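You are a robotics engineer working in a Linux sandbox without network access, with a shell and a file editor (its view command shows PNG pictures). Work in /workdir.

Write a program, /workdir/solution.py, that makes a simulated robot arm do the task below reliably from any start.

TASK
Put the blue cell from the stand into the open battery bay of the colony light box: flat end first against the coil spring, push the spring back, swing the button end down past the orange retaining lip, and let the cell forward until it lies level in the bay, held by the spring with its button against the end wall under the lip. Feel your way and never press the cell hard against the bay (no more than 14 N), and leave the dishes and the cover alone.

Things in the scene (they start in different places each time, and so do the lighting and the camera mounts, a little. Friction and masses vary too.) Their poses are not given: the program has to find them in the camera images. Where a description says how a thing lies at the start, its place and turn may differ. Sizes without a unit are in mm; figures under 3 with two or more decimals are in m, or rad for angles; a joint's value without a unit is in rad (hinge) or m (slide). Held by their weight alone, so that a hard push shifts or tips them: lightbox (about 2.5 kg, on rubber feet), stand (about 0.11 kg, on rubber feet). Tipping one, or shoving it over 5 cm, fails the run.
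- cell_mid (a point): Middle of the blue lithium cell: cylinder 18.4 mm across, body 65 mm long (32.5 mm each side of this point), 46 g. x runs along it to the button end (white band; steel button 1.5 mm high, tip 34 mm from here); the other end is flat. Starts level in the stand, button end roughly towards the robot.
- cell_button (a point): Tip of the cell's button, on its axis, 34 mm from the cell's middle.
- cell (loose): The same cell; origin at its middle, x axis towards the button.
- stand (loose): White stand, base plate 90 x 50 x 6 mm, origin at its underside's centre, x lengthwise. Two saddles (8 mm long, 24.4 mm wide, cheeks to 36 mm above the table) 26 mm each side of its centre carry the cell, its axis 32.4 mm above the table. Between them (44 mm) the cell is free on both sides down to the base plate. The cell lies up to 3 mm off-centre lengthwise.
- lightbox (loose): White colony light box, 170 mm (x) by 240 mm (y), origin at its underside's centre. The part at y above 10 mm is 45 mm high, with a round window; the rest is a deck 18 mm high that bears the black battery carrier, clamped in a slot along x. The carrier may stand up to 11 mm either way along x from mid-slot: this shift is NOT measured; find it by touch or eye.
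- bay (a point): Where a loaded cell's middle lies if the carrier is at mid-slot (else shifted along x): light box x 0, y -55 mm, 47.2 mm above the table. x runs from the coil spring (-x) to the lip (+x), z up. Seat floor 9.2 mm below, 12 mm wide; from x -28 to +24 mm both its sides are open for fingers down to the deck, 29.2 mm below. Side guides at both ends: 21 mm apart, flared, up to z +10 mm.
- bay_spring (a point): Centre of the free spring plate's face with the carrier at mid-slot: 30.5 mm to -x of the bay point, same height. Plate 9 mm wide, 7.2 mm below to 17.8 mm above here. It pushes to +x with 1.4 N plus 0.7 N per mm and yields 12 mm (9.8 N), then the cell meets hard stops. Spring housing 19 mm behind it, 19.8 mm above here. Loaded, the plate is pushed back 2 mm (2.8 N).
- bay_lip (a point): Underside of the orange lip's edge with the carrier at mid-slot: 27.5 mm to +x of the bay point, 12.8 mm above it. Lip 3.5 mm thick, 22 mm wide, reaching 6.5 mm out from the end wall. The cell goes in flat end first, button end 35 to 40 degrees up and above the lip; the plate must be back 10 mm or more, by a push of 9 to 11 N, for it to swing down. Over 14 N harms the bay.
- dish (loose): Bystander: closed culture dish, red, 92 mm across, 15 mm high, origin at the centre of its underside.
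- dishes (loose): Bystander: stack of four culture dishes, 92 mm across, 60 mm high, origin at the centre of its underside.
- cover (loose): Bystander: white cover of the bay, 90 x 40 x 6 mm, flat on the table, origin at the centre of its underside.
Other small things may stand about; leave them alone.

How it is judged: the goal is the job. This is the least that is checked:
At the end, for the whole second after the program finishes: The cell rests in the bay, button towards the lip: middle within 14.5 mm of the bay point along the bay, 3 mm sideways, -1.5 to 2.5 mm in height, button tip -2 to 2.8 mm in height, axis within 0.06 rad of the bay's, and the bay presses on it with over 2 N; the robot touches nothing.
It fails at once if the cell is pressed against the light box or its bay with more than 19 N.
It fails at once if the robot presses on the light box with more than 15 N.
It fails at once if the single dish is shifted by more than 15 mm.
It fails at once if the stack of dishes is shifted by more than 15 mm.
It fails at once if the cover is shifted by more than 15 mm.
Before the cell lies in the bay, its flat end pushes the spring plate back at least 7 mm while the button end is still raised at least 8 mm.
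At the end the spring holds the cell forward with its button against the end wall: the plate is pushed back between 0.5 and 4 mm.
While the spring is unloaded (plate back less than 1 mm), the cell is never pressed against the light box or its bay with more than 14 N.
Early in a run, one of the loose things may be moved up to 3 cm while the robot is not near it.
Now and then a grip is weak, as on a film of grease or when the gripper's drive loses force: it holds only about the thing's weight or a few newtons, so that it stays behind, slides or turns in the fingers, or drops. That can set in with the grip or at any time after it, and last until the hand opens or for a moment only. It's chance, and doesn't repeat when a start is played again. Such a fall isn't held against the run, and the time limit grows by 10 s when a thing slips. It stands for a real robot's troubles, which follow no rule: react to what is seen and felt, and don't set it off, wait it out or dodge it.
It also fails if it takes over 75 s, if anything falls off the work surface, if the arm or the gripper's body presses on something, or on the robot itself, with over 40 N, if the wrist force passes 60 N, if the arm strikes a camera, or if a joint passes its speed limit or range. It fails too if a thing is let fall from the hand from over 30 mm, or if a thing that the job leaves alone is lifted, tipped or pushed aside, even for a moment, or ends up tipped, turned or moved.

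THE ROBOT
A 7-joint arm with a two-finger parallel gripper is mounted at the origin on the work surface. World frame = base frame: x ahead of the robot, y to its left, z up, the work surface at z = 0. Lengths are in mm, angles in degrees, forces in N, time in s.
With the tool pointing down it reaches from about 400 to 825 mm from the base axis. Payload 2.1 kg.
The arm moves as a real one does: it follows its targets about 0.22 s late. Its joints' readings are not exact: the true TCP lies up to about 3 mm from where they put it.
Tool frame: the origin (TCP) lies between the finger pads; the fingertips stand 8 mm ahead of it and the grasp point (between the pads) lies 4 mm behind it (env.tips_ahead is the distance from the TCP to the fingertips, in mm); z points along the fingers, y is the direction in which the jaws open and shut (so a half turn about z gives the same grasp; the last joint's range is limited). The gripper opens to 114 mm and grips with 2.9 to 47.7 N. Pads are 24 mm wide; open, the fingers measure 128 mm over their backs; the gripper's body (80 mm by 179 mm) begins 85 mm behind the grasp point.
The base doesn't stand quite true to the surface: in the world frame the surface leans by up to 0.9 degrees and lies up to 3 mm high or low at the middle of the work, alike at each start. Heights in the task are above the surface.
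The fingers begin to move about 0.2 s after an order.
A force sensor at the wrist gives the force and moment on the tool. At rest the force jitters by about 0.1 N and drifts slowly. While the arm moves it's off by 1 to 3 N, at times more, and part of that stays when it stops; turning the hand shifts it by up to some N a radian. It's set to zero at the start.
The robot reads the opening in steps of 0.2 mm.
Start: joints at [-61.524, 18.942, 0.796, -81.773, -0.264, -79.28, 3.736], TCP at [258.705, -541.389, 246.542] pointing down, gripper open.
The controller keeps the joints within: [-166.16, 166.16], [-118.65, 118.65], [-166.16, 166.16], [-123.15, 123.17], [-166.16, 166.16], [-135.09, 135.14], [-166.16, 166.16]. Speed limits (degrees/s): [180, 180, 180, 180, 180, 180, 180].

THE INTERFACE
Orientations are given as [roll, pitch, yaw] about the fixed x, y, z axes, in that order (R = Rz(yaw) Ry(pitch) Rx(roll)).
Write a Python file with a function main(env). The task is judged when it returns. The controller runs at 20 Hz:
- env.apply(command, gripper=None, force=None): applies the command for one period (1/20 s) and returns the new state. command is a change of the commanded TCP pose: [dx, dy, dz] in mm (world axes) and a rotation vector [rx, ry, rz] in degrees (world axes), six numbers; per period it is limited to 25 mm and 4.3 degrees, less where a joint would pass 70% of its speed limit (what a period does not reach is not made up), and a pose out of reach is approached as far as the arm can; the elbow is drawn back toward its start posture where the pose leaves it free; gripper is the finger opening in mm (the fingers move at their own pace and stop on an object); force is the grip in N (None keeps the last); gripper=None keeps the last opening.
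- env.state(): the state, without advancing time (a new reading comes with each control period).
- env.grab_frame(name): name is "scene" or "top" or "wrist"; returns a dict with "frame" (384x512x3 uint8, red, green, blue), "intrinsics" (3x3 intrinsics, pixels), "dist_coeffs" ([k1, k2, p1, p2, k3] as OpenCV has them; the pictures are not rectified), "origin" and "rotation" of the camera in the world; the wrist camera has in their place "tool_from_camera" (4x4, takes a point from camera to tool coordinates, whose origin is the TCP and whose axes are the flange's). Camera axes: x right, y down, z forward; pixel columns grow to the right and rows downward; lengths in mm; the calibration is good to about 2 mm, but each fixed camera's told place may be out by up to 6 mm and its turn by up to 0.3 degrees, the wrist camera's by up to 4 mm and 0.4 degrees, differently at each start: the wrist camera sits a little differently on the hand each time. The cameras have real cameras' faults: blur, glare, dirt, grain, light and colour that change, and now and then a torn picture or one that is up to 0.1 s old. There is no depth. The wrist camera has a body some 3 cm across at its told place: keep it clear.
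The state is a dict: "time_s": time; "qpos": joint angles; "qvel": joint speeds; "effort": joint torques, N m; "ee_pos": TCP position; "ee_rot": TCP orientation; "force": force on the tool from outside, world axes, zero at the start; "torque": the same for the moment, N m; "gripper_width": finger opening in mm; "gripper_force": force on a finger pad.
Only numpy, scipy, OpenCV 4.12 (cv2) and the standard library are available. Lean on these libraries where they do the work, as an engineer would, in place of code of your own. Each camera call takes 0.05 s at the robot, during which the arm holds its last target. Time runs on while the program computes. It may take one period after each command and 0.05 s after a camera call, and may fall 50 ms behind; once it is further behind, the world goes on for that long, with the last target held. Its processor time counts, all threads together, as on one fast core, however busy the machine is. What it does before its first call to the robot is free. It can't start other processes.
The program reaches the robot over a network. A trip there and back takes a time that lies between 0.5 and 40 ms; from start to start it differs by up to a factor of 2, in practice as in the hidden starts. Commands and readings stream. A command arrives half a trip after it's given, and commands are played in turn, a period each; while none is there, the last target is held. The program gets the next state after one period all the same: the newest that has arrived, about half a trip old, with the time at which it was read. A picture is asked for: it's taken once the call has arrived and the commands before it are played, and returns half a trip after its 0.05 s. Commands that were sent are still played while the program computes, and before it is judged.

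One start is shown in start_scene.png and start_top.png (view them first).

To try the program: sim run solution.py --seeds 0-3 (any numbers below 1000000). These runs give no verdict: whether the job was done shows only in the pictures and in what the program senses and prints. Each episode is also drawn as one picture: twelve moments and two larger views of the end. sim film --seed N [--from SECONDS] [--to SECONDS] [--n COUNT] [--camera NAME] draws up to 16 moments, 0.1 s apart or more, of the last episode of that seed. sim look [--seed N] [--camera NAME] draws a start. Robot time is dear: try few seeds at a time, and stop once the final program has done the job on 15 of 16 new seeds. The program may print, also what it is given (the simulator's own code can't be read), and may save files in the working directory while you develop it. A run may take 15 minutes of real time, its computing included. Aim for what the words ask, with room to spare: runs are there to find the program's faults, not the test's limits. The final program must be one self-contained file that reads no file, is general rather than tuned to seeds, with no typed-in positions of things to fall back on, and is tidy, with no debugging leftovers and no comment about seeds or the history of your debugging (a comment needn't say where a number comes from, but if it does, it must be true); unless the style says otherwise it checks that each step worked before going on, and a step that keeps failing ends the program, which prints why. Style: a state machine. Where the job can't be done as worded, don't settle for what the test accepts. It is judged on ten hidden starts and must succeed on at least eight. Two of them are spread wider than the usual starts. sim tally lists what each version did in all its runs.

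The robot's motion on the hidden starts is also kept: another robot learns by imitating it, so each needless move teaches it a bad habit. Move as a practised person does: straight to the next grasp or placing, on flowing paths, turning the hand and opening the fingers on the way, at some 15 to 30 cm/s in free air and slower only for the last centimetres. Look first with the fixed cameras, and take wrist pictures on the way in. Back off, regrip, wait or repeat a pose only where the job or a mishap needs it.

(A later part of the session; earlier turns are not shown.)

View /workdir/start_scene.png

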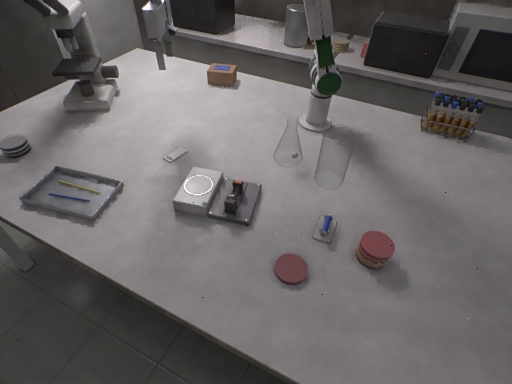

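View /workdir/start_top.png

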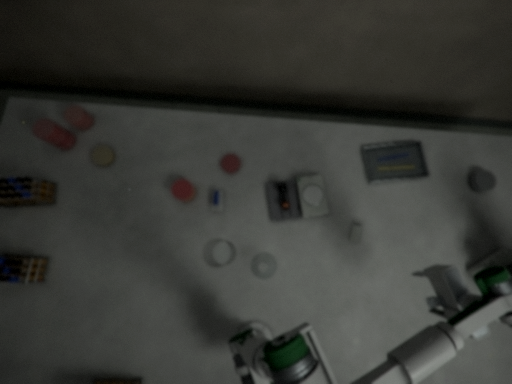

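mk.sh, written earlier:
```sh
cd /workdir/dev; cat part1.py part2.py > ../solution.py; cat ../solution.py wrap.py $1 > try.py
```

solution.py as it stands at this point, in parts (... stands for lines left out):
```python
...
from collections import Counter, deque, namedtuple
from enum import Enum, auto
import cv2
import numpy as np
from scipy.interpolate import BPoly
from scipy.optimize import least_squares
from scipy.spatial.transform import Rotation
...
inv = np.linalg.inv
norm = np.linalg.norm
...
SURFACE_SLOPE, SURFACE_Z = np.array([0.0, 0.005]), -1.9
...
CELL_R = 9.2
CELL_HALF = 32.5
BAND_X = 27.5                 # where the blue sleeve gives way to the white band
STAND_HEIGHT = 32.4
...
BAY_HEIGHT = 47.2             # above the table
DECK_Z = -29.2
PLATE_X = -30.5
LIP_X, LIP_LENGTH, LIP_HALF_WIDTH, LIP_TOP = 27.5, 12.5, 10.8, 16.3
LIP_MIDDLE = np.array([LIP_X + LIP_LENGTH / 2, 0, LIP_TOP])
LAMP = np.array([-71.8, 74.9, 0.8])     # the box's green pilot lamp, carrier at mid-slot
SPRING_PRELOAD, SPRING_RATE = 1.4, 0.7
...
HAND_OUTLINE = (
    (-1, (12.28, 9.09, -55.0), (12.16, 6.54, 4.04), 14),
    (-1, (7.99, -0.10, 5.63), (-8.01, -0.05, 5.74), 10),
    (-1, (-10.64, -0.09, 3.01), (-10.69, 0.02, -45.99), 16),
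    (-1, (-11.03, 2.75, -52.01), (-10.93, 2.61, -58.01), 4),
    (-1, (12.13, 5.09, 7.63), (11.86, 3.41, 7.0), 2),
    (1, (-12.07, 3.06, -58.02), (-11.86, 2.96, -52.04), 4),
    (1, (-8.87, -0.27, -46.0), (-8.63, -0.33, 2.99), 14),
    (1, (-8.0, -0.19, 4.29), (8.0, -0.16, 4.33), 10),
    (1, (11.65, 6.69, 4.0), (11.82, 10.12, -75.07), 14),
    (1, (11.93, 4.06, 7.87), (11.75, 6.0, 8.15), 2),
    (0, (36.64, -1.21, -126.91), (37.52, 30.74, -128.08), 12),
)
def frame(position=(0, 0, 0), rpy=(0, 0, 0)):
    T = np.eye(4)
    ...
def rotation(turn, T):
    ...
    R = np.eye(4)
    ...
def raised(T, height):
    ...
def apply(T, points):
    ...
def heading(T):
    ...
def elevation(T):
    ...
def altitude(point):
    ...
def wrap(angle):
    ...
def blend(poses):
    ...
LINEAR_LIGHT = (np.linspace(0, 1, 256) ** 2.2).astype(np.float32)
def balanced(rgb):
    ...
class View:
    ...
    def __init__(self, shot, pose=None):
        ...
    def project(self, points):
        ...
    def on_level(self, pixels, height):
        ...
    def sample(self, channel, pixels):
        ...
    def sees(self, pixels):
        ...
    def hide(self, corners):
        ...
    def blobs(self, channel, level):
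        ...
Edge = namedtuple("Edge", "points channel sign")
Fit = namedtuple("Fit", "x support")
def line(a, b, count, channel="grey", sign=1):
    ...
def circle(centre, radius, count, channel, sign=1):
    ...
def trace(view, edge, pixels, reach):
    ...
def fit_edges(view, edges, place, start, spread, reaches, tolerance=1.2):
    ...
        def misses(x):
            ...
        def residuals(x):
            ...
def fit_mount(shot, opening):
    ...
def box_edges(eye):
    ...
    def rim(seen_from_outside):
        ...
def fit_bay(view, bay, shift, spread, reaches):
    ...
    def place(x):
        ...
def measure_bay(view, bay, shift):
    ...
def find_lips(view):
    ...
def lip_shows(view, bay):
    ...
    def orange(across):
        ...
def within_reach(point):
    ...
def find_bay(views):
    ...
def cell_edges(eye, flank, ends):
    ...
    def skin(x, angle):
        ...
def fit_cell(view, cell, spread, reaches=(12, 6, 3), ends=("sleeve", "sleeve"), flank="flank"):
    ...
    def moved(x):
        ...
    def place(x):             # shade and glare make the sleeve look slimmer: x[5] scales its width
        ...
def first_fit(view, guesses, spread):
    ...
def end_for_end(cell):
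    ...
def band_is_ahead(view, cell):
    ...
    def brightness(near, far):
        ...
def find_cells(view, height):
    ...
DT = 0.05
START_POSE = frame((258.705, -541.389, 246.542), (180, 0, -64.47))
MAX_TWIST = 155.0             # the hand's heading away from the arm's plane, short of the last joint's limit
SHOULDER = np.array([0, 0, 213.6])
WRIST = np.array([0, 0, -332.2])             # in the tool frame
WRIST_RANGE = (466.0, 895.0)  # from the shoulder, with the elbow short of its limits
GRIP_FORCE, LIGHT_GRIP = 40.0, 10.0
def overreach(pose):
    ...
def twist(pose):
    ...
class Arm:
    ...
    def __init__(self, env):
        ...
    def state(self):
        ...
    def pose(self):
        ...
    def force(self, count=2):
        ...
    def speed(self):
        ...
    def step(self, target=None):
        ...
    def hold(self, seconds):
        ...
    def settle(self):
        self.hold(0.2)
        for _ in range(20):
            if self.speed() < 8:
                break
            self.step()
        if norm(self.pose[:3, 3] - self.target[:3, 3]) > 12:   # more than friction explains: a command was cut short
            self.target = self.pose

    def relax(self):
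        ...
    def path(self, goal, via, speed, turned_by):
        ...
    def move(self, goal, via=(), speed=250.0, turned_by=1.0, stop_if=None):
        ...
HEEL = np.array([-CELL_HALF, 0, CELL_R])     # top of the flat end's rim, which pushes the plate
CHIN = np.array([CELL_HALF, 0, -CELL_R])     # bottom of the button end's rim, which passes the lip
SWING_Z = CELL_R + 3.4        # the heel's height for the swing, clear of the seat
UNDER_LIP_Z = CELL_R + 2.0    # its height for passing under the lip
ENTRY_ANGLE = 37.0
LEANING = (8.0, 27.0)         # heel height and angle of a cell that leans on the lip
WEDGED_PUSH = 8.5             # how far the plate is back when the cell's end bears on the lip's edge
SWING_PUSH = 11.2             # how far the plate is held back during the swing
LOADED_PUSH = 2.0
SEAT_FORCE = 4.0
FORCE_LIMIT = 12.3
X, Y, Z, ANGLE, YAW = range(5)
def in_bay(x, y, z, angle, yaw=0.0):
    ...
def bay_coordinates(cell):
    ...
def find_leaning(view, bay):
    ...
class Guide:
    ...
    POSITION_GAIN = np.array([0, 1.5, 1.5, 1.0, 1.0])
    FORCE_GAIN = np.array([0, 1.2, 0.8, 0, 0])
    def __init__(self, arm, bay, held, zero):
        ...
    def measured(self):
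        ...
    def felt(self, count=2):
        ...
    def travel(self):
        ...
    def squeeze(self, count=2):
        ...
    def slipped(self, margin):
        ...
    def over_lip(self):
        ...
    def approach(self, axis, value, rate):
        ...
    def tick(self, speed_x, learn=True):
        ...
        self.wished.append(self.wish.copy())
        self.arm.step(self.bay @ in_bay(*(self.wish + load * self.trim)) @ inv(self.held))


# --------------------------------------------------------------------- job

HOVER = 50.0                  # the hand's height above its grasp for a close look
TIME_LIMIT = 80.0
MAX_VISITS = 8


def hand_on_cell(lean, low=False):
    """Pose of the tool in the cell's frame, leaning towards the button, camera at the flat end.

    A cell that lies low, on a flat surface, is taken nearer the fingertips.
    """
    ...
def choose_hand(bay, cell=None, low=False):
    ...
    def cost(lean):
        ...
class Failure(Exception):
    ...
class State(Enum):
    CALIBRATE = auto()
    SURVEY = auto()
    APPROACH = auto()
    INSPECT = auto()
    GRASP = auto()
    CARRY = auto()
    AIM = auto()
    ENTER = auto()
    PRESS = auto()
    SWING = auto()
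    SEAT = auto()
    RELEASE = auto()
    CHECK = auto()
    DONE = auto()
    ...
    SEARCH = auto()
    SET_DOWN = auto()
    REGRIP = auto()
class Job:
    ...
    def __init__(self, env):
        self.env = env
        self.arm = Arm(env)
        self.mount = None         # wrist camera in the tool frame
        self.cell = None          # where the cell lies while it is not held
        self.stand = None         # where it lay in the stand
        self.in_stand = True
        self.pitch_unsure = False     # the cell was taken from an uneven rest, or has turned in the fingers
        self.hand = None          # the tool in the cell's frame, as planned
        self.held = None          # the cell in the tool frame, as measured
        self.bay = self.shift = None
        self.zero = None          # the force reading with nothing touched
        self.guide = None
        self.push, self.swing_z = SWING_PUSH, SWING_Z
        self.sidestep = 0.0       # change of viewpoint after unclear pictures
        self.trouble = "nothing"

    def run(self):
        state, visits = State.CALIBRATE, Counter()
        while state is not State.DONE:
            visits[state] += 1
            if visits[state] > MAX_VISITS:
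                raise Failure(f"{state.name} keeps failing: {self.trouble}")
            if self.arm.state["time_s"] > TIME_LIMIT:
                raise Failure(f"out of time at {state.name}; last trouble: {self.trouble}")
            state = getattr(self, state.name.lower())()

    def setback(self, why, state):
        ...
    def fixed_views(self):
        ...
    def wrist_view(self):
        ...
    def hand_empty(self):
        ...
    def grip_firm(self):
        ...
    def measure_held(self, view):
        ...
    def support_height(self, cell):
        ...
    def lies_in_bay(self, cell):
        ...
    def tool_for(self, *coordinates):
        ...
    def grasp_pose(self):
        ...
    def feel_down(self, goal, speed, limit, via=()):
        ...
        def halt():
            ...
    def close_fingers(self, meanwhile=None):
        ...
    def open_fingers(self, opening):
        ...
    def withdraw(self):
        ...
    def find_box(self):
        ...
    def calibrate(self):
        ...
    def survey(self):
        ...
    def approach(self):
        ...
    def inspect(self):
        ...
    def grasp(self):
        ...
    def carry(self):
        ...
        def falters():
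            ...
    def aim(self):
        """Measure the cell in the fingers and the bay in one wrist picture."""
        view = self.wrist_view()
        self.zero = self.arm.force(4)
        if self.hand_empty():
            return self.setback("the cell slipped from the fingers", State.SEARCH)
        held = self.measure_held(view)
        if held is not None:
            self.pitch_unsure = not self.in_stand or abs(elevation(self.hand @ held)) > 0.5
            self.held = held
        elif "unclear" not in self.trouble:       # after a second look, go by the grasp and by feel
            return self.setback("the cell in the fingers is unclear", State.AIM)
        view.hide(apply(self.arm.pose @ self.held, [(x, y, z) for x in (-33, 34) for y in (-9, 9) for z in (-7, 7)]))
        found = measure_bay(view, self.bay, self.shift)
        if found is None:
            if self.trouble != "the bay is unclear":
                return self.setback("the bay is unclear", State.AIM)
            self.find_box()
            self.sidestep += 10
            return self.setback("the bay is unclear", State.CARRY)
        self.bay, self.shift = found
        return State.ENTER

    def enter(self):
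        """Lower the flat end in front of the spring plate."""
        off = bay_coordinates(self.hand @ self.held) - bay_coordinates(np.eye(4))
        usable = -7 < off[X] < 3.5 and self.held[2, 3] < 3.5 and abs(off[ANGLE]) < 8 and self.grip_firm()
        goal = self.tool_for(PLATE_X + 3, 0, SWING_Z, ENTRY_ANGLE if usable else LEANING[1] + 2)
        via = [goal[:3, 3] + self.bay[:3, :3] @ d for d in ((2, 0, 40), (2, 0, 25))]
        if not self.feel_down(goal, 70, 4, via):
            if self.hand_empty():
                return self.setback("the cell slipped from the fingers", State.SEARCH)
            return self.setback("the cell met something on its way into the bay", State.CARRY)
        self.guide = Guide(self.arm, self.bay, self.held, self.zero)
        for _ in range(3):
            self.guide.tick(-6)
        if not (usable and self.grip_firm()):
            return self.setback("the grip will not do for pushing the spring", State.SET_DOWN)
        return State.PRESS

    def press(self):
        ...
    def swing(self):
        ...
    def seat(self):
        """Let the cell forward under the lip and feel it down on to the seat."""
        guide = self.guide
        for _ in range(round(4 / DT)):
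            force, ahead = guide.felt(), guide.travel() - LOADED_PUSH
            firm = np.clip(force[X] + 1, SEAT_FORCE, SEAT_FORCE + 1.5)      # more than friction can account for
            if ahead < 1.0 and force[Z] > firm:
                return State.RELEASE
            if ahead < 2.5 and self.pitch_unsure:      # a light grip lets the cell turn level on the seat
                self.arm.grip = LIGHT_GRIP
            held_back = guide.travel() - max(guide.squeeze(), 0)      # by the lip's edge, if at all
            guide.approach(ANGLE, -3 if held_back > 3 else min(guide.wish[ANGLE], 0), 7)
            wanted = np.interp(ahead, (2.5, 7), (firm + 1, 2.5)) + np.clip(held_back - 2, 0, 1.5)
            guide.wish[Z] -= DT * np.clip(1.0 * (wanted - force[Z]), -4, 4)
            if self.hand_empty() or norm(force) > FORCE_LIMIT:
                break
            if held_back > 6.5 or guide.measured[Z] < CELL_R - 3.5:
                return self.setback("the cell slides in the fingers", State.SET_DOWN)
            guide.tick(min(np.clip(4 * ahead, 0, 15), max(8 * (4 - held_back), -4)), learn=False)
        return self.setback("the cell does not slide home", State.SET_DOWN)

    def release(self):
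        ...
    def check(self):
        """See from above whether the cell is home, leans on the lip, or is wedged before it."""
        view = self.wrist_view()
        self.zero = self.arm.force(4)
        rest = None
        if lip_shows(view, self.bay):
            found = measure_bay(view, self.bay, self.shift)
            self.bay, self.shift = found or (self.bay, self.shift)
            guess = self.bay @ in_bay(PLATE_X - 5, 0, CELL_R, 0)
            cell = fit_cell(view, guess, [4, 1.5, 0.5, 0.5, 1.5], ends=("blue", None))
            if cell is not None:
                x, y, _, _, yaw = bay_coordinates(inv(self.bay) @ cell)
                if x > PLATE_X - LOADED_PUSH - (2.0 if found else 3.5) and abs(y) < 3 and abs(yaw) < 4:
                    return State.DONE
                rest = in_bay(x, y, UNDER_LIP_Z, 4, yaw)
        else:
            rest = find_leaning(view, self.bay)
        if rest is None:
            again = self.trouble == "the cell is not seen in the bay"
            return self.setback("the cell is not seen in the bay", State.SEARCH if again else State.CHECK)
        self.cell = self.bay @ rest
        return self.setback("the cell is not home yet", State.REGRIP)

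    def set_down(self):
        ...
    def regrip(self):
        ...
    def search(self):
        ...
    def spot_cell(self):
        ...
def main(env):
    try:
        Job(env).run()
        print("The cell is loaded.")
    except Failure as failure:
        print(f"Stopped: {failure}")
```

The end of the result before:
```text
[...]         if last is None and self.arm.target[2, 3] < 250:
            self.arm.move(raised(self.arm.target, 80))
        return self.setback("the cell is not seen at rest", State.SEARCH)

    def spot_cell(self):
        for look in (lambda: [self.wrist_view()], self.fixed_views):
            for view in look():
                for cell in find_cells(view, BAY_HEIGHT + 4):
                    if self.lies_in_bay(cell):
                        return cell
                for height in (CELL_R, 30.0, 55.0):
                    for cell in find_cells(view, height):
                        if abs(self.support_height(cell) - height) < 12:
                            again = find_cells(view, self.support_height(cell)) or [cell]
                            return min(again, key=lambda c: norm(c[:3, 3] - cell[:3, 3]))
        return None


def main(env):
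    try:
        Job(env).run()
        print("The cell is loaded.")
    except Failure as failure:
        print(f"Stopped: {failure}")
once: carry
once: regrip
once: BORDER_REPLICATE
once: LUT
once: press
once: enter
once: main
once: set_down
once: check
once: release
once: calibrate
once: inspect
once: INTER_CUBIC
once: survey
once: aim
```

```bash
cd /workdir/dev && python3 - <<'E'
s=open('part2.py').read()
def rep(a,b):
    global s
    assert s.count(a)==1,a
    s=s.replace(a,b)
rep('''            self.pitch_unsure = not self.in_stand or abs(elevation(self.hand @ held)) > 0.5
            self.held = held
''','''            self.held = held
''')
rep('''State.AIM)
        view.hide(apply(self.arm.pose @ self.held''','''State.AIM)
        self.pitch_unsure = held is None or not self.in_stand or abs(elevation(self.hand @ held)) > 1
        view.hide(apply(self.arm.pose @ self.held''')
rep("self.feel_down(goal, 70, 4, via)","self.feel_down(goal, 20 if self.pitch_unsure else 70, 4, via)")
rep('''TIME_LIMIT = 80.0
MAX_VISITS = 8
''','''TIME_LIMIT = 80.0             # only reached after mishaps, and a slip extends the allowed 75 s
MAX_VISITS, MAX_CHECKS = 8, 4
''')
rep("if visits[state] > MAX_VISITS:","if visits[state] > (MAX_CHECKS if state is State.CHECK else MAX_VISITS):")
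rep('''abs(yaw) < 4:
                    return State.DONE''','''abs(yaw) < 4:
                    print(f"The cell is loaded: flat end at x {x:.1f} mm, y {y:.1f} mm in the bay, yaw {yaw:.1f} deg.")
                    return State.DONE''')
rep('''        Job(env).run()
        print("The cell is loaded.")
''','''        Job(env).run()
''')
rep('''        self.pitch_unsure = False     # the cell was taken from an uneven rest, or has turned in the fingers
''','''        self.pitch_unsure = False     # the cell's pitch in the fingers may be out by some degrees
''')
rep("np.clip(1.0 * (wanted - force[Z]), -4, 4)","np.clip(wanted - force[Z], -4, 4)")
rep('''        if norm(self.pose[:3, 3] - self.target[:3, 3]) > 12:   # more than friction explains: a command was cut short
            self.target = self.pose
''','''        if norm(self.pose[:3, 3] - self.target[:3, 3]) > 12:
            self.target = self.pose       # more than friction explains: a command was cut short
''')
open('part2.py','w').write(s)
E
sh mk.sh; cd ..; awk 'length>120' solution.py; sim run solution.py --seeds 100-107
```

```text
seed 100: ran (18.38 s)
  peaks (forces smoothed over 0.04 s; joint_speed as a share of its limit): {'wrist_N': 10.38, 'joint_speed': 0.35}
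  printed:
    The cell is loaded: flat end at x -31.1 mm, y -0.3 mm in the bay, yaw 0.2 deg.
seed 101: ran (18.76 s, 0.05 s of it while the program computed)
  peaks (forces smoothed over 0.04 s; joint_speed as a share of its limit): {'wrist_N': 9.72, 'joint_speed': 0.36}
  printed:
    The cell is loaded: flat end at x -32.6 mm, y -1.7 mm in the bay, yaw 1.0 deg.
seed 102: ran (18.77 s)
  peaks (forces smoothed over 0.04 s; joint_speed as a share of its limit): {'wrist_N': 10.74, 'joint_speed': 0.36}
  printed:
    The cell is loaded: flat end at x -31.8 mm, y -0.6 mm in the bay, yaw 0.5 deg.
seed 103: ran (22.87 s)
  peaks (forces smoothed over 0.04 s; joint_speed as a share of its limit): {'wrist_N': 10.49, 'joint_speed': 0.39}
  printed:
    6.8 s: the grip gave way at the lift; next INSPECT
    9.0 s: the grip gave way at the lift; next INSPECT
    The cell is loaded: flat end at x -32.7 mm, y -0.8 mm in the bay, yaw -0.5 deg.
seed 104: ran (19.08 s, 0.05 s of it while the program computed)
  peaks (forces smoothed over 0.04 s; joint_speed as a share of its limit): {'wrist_N': 10.46, 'joint_speed': 0.36}
  printed:
    The cell is loaded: flat end at x -32.7 mm, y 0.2 mm in the bay, yaw 0.6 deg.
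seed 105: ran (18.42 s)
  peaks (forces smoothed over 0.04 s; joint_speed as a share of its limit): {'wrist_N': 11.18, 'joint_speed': 0.37}
  printed:
    The cell is loaded: flat end at x -31.6 mm, y -0.7 mm in the bay, yaw 0.1 deg.
seed 106: ran (24.04 s)
  peaks (forces smoothed over 0.04 s; joint_speed as a share of its limit): {'wrist_N': 10.4, 'joint_speed': 0.31}
  printed:
    10.5 s: the grip gave way at the lift; next INSPECT
    The cell is loaded: flat end at x -32.6 mm, y -0.8 mm in the bay, yaw 0.2 deg.
seed 107: ran (20.32 s, 0.07 s of it while the program computed)
  peaks (forces smoothed over 0.04 s; joint_speed as a share of its limit): {'wrist_N': 10.28, 'joint_speed': 0.36}
  printed:
    6.8 s: the grip gave way at the lift; next INSPECT
    The cell is loaded: flat end at x -31.4 mm, y -0.9 mm in the bay, yaw -0.6 deg.
seed 100 drawn, picture: /workdir/pics/film_102_100.png
seed 101 drawn, picture: /workdir/pics/film_102_101.png
seed 102 drawn, picture: /workdir/pics/film_102_102.png
seed 103 drawn, picture: /workdir/pics/film_102_103.png
seed 104 drawn, picture: /workdir/pics/film_102_104.png
seed 105 drawn, picture: /workdir/pics/film_102_105.png
seed 106 drawn, picture: /workdir/pics/film_102_106.png
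seed 107 drawn, picture: /workdir/pics/film_102_107.png
8 run
```

View /workdir/pics/film_102_106.png

View /workdir/pics/film_102_101.png

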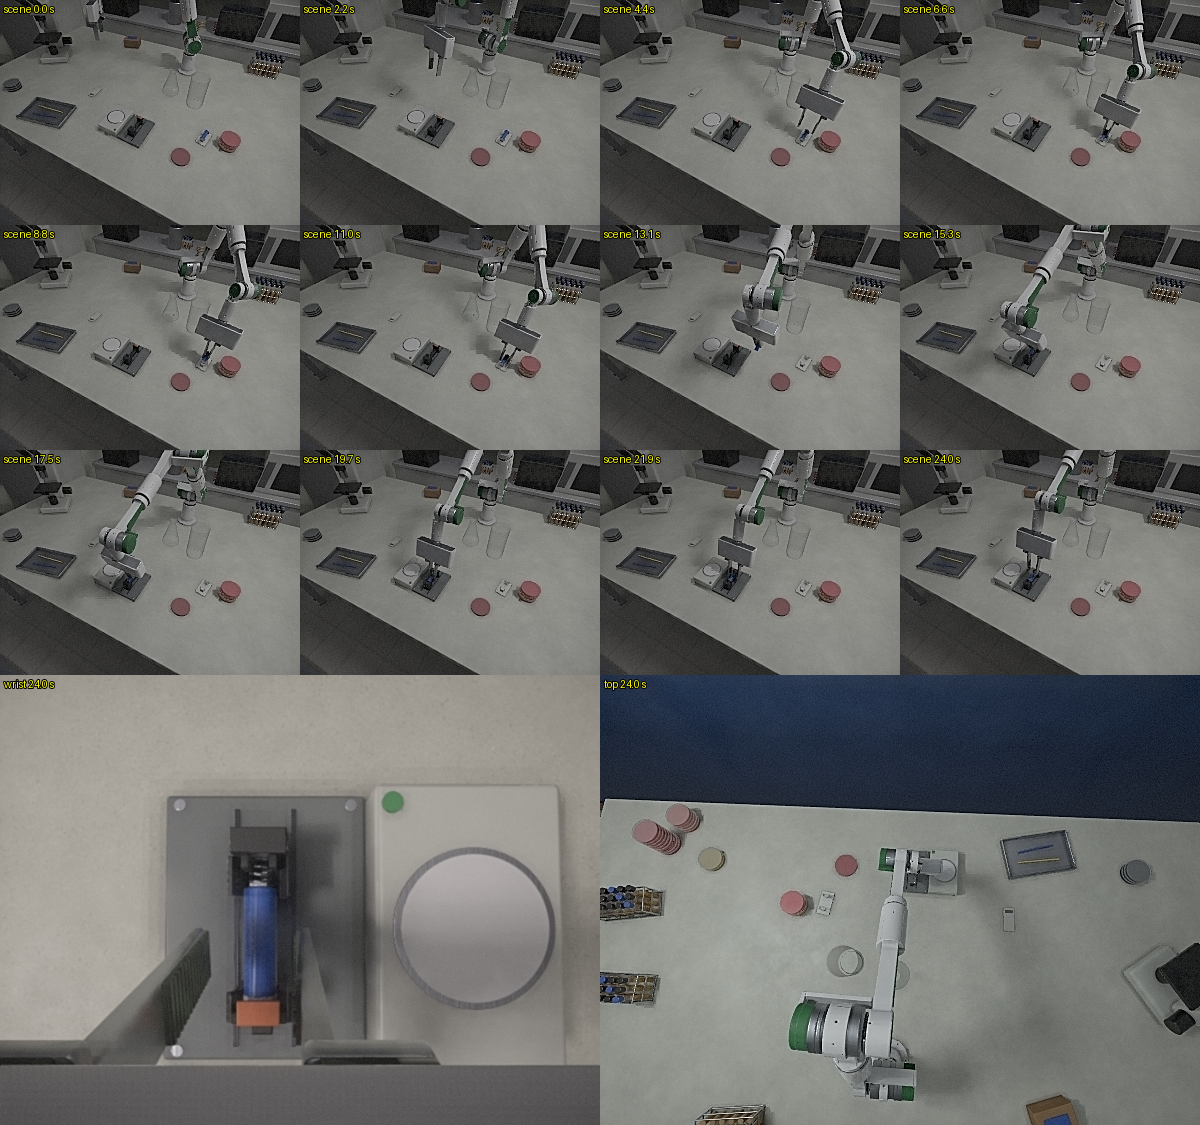

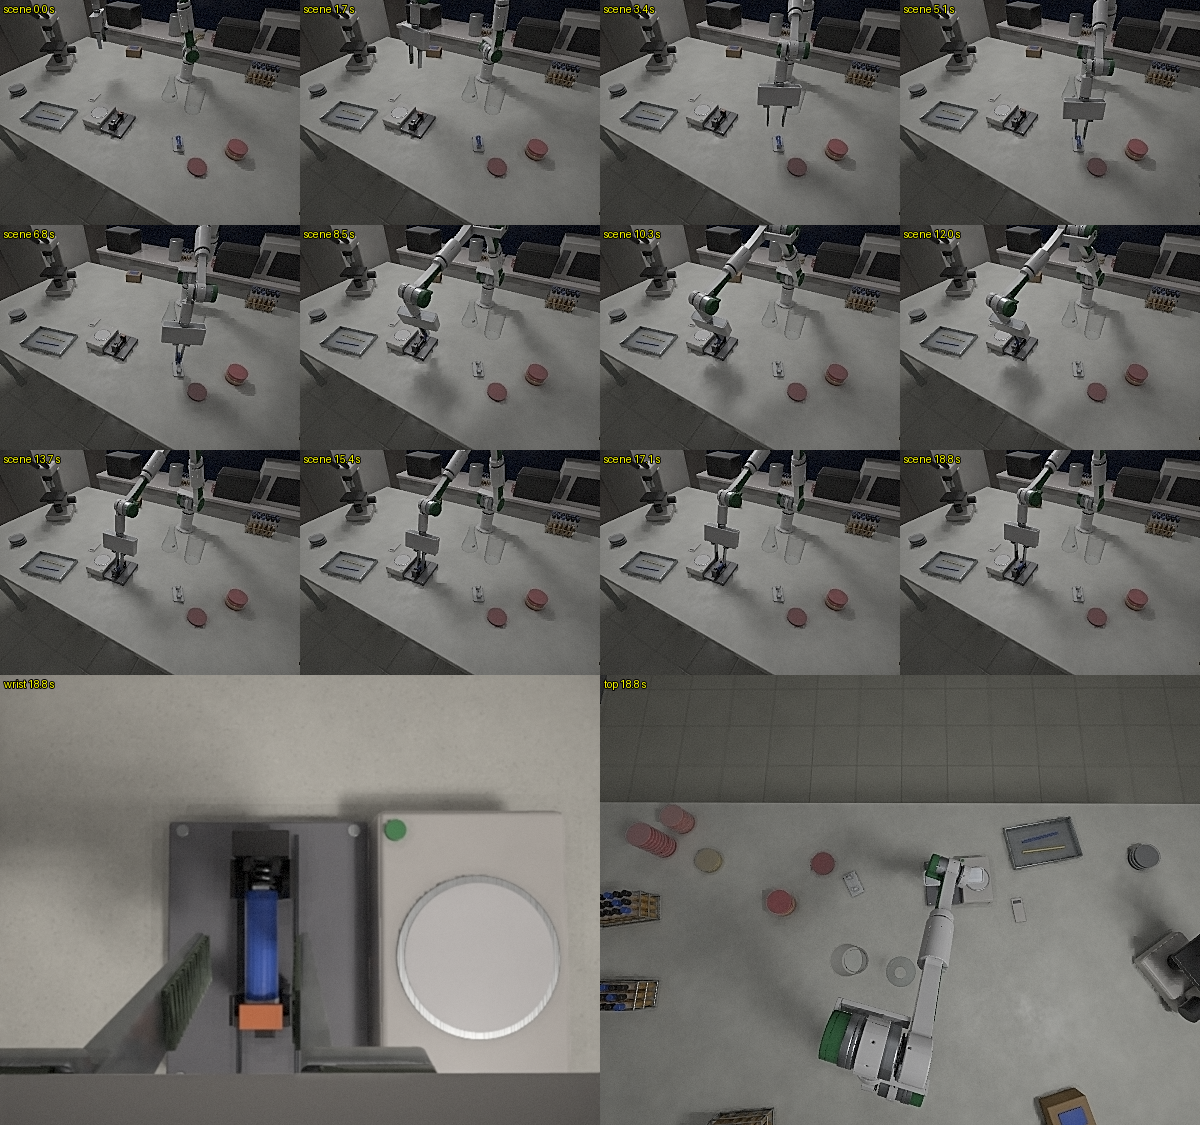

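```bash
cd /workdir; sim run solution.py --seeds 108-115 | grep -v drawn | sed 's/(forces smoothed.*limit)//'; sim tally | tail -15; python3 - <<'E'
import cv2,glob,numpy as np
ims=[]
for s in range(100,116):
    f=sorted(glob.glob('/workdir/pics/film_*_%d.png'%s))[-1];a=cv2.imread(f)[675+120:675+400,150:400]
    a=cv2.resize(a,None,fx=1.5,fy=1.5,interpolation=cv2.INTER_CUBIC);cv2.putText(a,str(s),(4,20),0,.7,(0,255,255),2);ims.append(a)
cv2.imwrite('/workdir/dev/p.png',np.vstack([np.hstack(ims[i:i+4]) for i in range(0,16,4)]))
E
```

View /workdir/dev/p.png

```text
seed 108: ran (18.21 s, 0.05 s of it while the program computed)
  peaks : {'wrist_N': 11.25, 'joint_speed': 0.33}
  printed:
    The cell is loaded: flat end at x -31.6 mm, y -0.2 mm in the bay, yaw 0.1 deg.
seed 109: ran (17.37 s, 0.05 s of it while the program computed)
  peaks : {'wrist_N': 11.51, 'joint_speed': 0.44}
  printed:
    The cell is loaded: flat end at x -32.3 mm, y -0.5 mm in the bay, yaw 0.7 deg.
seed 110: ran (26.27 s)
  peaks : {'wrist_N': 13.68, 'joint_speed': 0.39}
  printed:
    12.0 s: the cell caught on its way down; next PRESS
    14.4 s: the cell caught on its way down; next PRESS
    17.5 s: the cell caught on its way down; next PRESS
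    21.3 s: the cell caught on its way down; next PRESS
    22.4 s: the cell caught on its way down; next PRESS
    23.3 s: the cell caught on its way down; next PRESS
    24.1 s: the cell caught on its way down; next PRESS
    25.0 s: the cell caught on its way down; next PRESS
    Stopped: PRESS keeps failing: the cell caught on its way down
seed 111: ran (19.07 s, 0.1 s of it while the program computed)
  peaks : {'wrist_N': 11.14, 'joint_speed': 0.29}
  printed:
    The cell is loaded: flat end at x -31.5 mm, y -1.1 mm in the bay, yaw 1.1 deg.
seed 112: ran (18.42 s)
  peaks : {'wrist_N': 11.99, 'joint_speed': 0.32}
  printed:
    The cell is loaded: flat end at x -32.2 mm, y -0.6 mm in the bay, yaw 0.3 deg.
seed 113: ran (18.82 s)
  peaks : {'wrist_N': 10.92, 'joint_speed': 0.34}
  printed:
    The cell is loaded: flat end at x -32.7 mm, y -0.7 mm in the bay, yaw 0.1 deg.
seed 114: ran (19.26 s)
  peaks : {'wrist_N': 10.6, 'joint_speed': 0.35}
  printed:
    The cell is loaded: flat end at x -32.4 mm, y -0.6 mm in the bay, yaw -0.1 deg.
seed 115: ran (18.27 s)
  peaks : {'wrist_N': 10.34, 'joint_speed': 0.37}
  printed:
    The cell is loaded: flat end at x -32.6 mm, y -1.7 mm in the bay, yaw -0.3 deg.
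8 run
versions 1-8: 48 runs
version 9, dev/try.py: 2 runs, on seeds 13-14; peak wrist force 11 N, highest fall 0 mm, largest shift of a thing to be left alone 0 mm
version 10, dev/try.py: 4 runs, on seeds 15-18; peak wrist force 61 N, highest fall 2 mm, largest shift of a thing to be left alone 3 mm
version 11, dev/try.py: 8 runs, on seeds 16-23; peak wrist force 17 N, highest fall 80 mm, largest shift of a thing to be left alone 4 mm
version 12, dev/try.py: 4 runs, on seeds 4,12,17,24; peak wrist force 11 N, highest fall 0 mm, largest shift of a thing to be left alone 0 mm
version 13, dev/try.py: 4 runs, on seeds 4,25-27; peak wrist force 11 N, highest fall 1 mm, largest shift of a thing to be left alone 2 mm
version 14, dev/try.py: 4 runs, on seeds 28-31; peak wrist force 19 N, highest fall 83 mm, largest shift of a thing to be left alone 1 mm
version 15, dev/try.py: 4 runs, on seeds 28,32-34; peak wrist force 20 N, highest fall 54 mm, largest shift of a thing to be left alone 4 mm
version 16, dev/try.py: 4 runs, on seeds 32,35-37; peak wrist force 13 N, highest fall 1 mm, largest shift of a thing to be left alone 0 mm
version 17, dev/try.py: 4 runs, on seeds 36,38-40; peak wrist force 13 N, highest fall 1 mm, largest shift of a thing to be left alone 1 mm
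version 18, dev/try.py: 4 runs, on seeds 38,41-43; peak wrist force 13 N, highest fall 0 mm, largest shift of a thing to be left alone 1 mm
version 19, dev/try.py: 4 runs, on seeds 42,44-46; peak wrist force 11 N, highest fall 0 mm, largest shift of a thing to be left alone 0 mm
version 20, solution.py as it stands: 16 runs, on seeds 100-115; peak wrist force 14 N, highest fall 0 mm, largest shift of a thing to be left alone 1 mm
```

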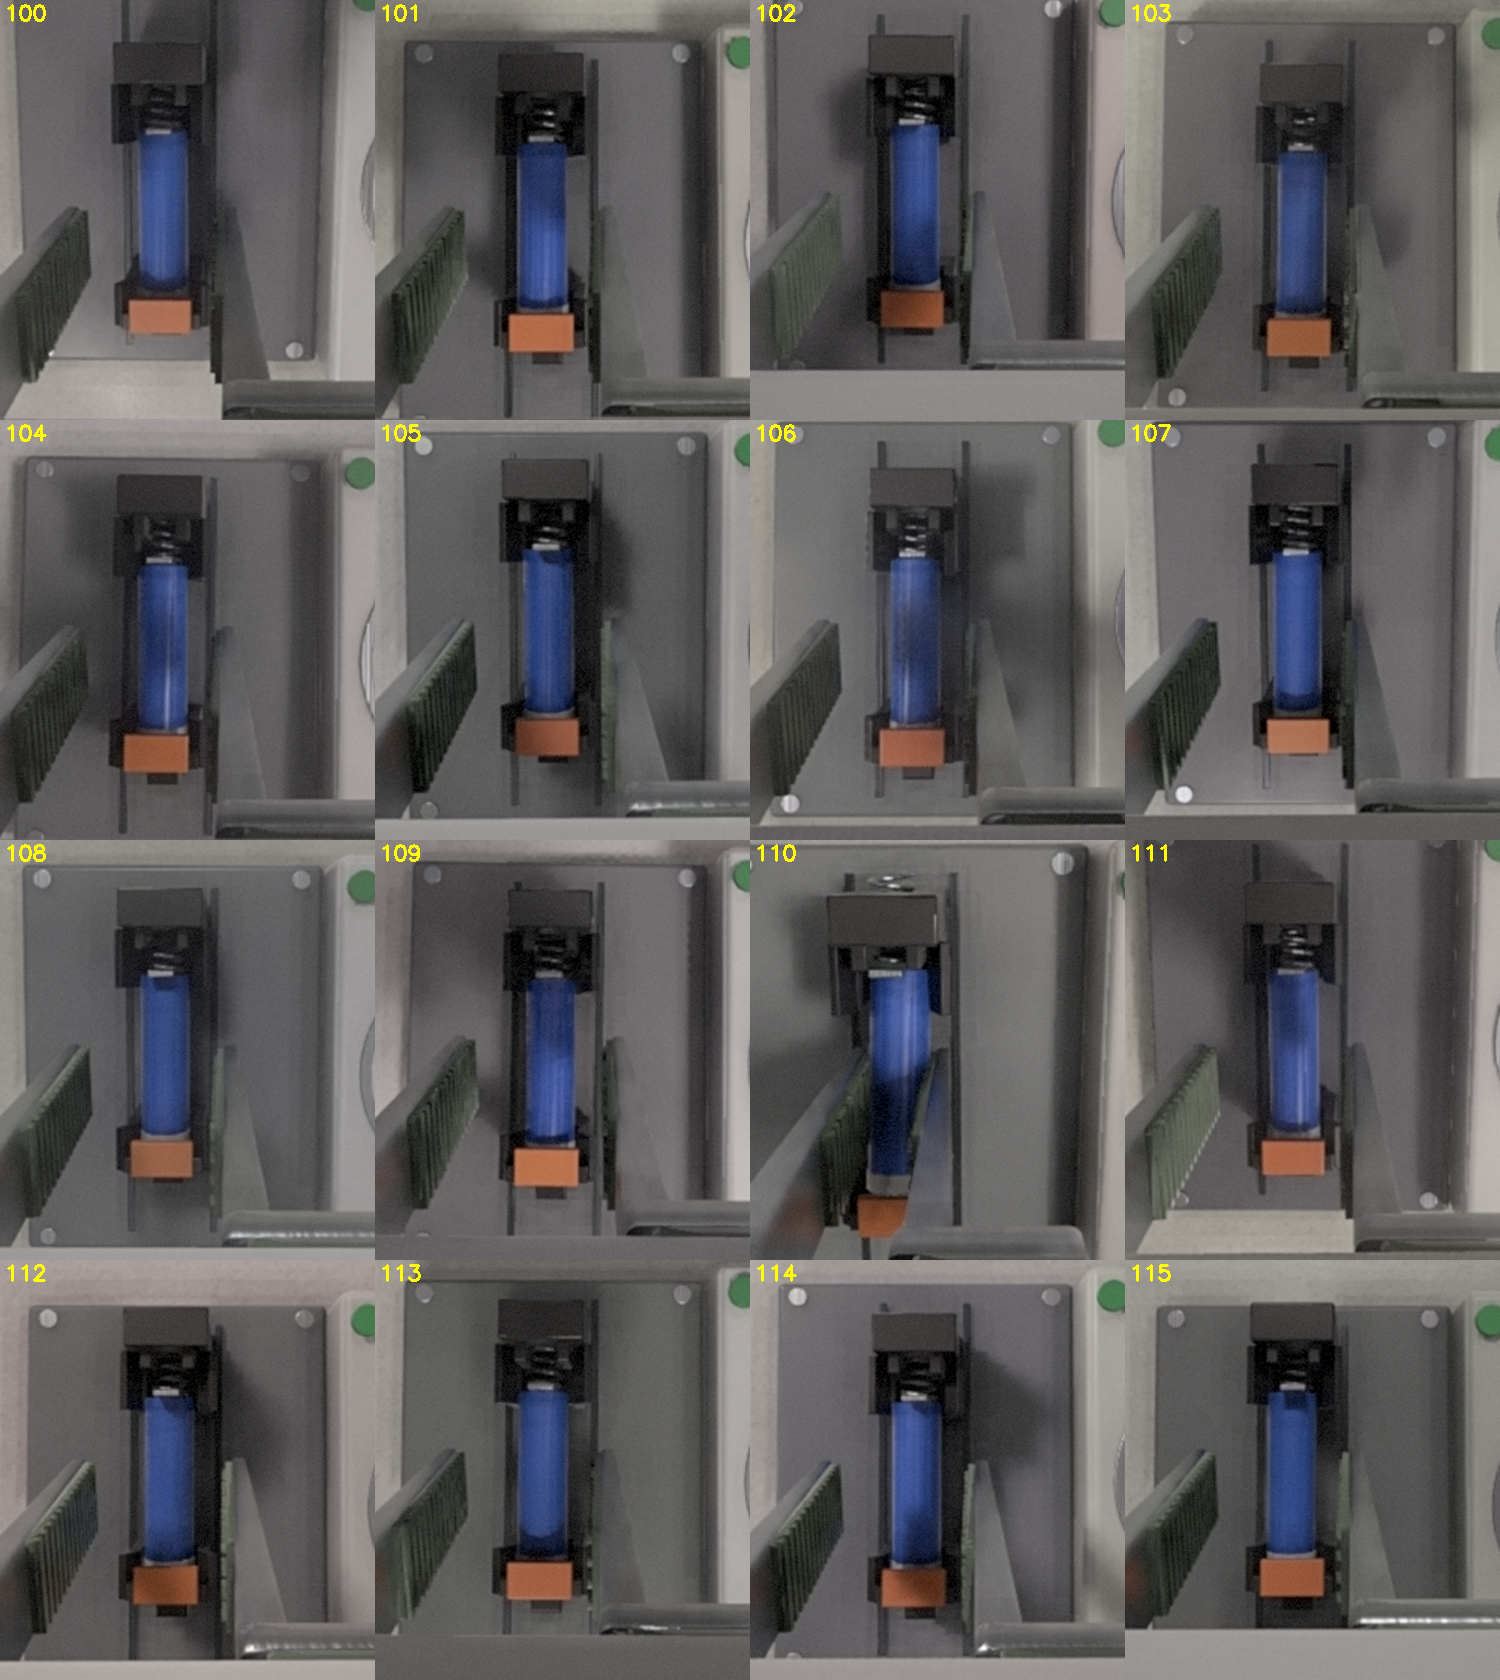

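```bash
cd /workdir; sim film --seed 110 --from 7.5 --to 22.5 --n 16 --camera wrist; grep -n -i -E "seed|debug|open\(|pickle" solution.py; cmp <(cat dev/part1.py dev/part2.py) solution.py && echo same
```

```text
picture: /workdir/pics/part_5_110.png
same
```

View /workdir/pics/part_5_110.png

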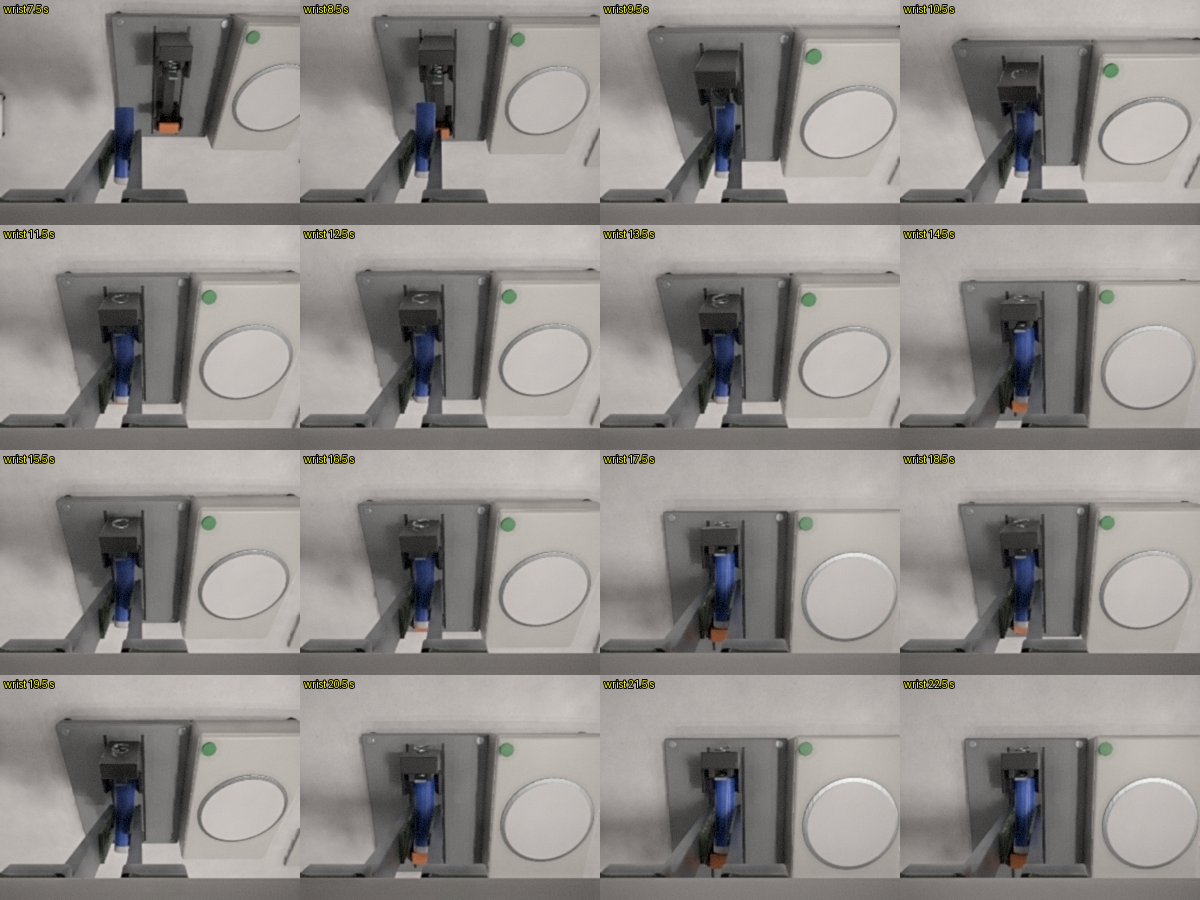

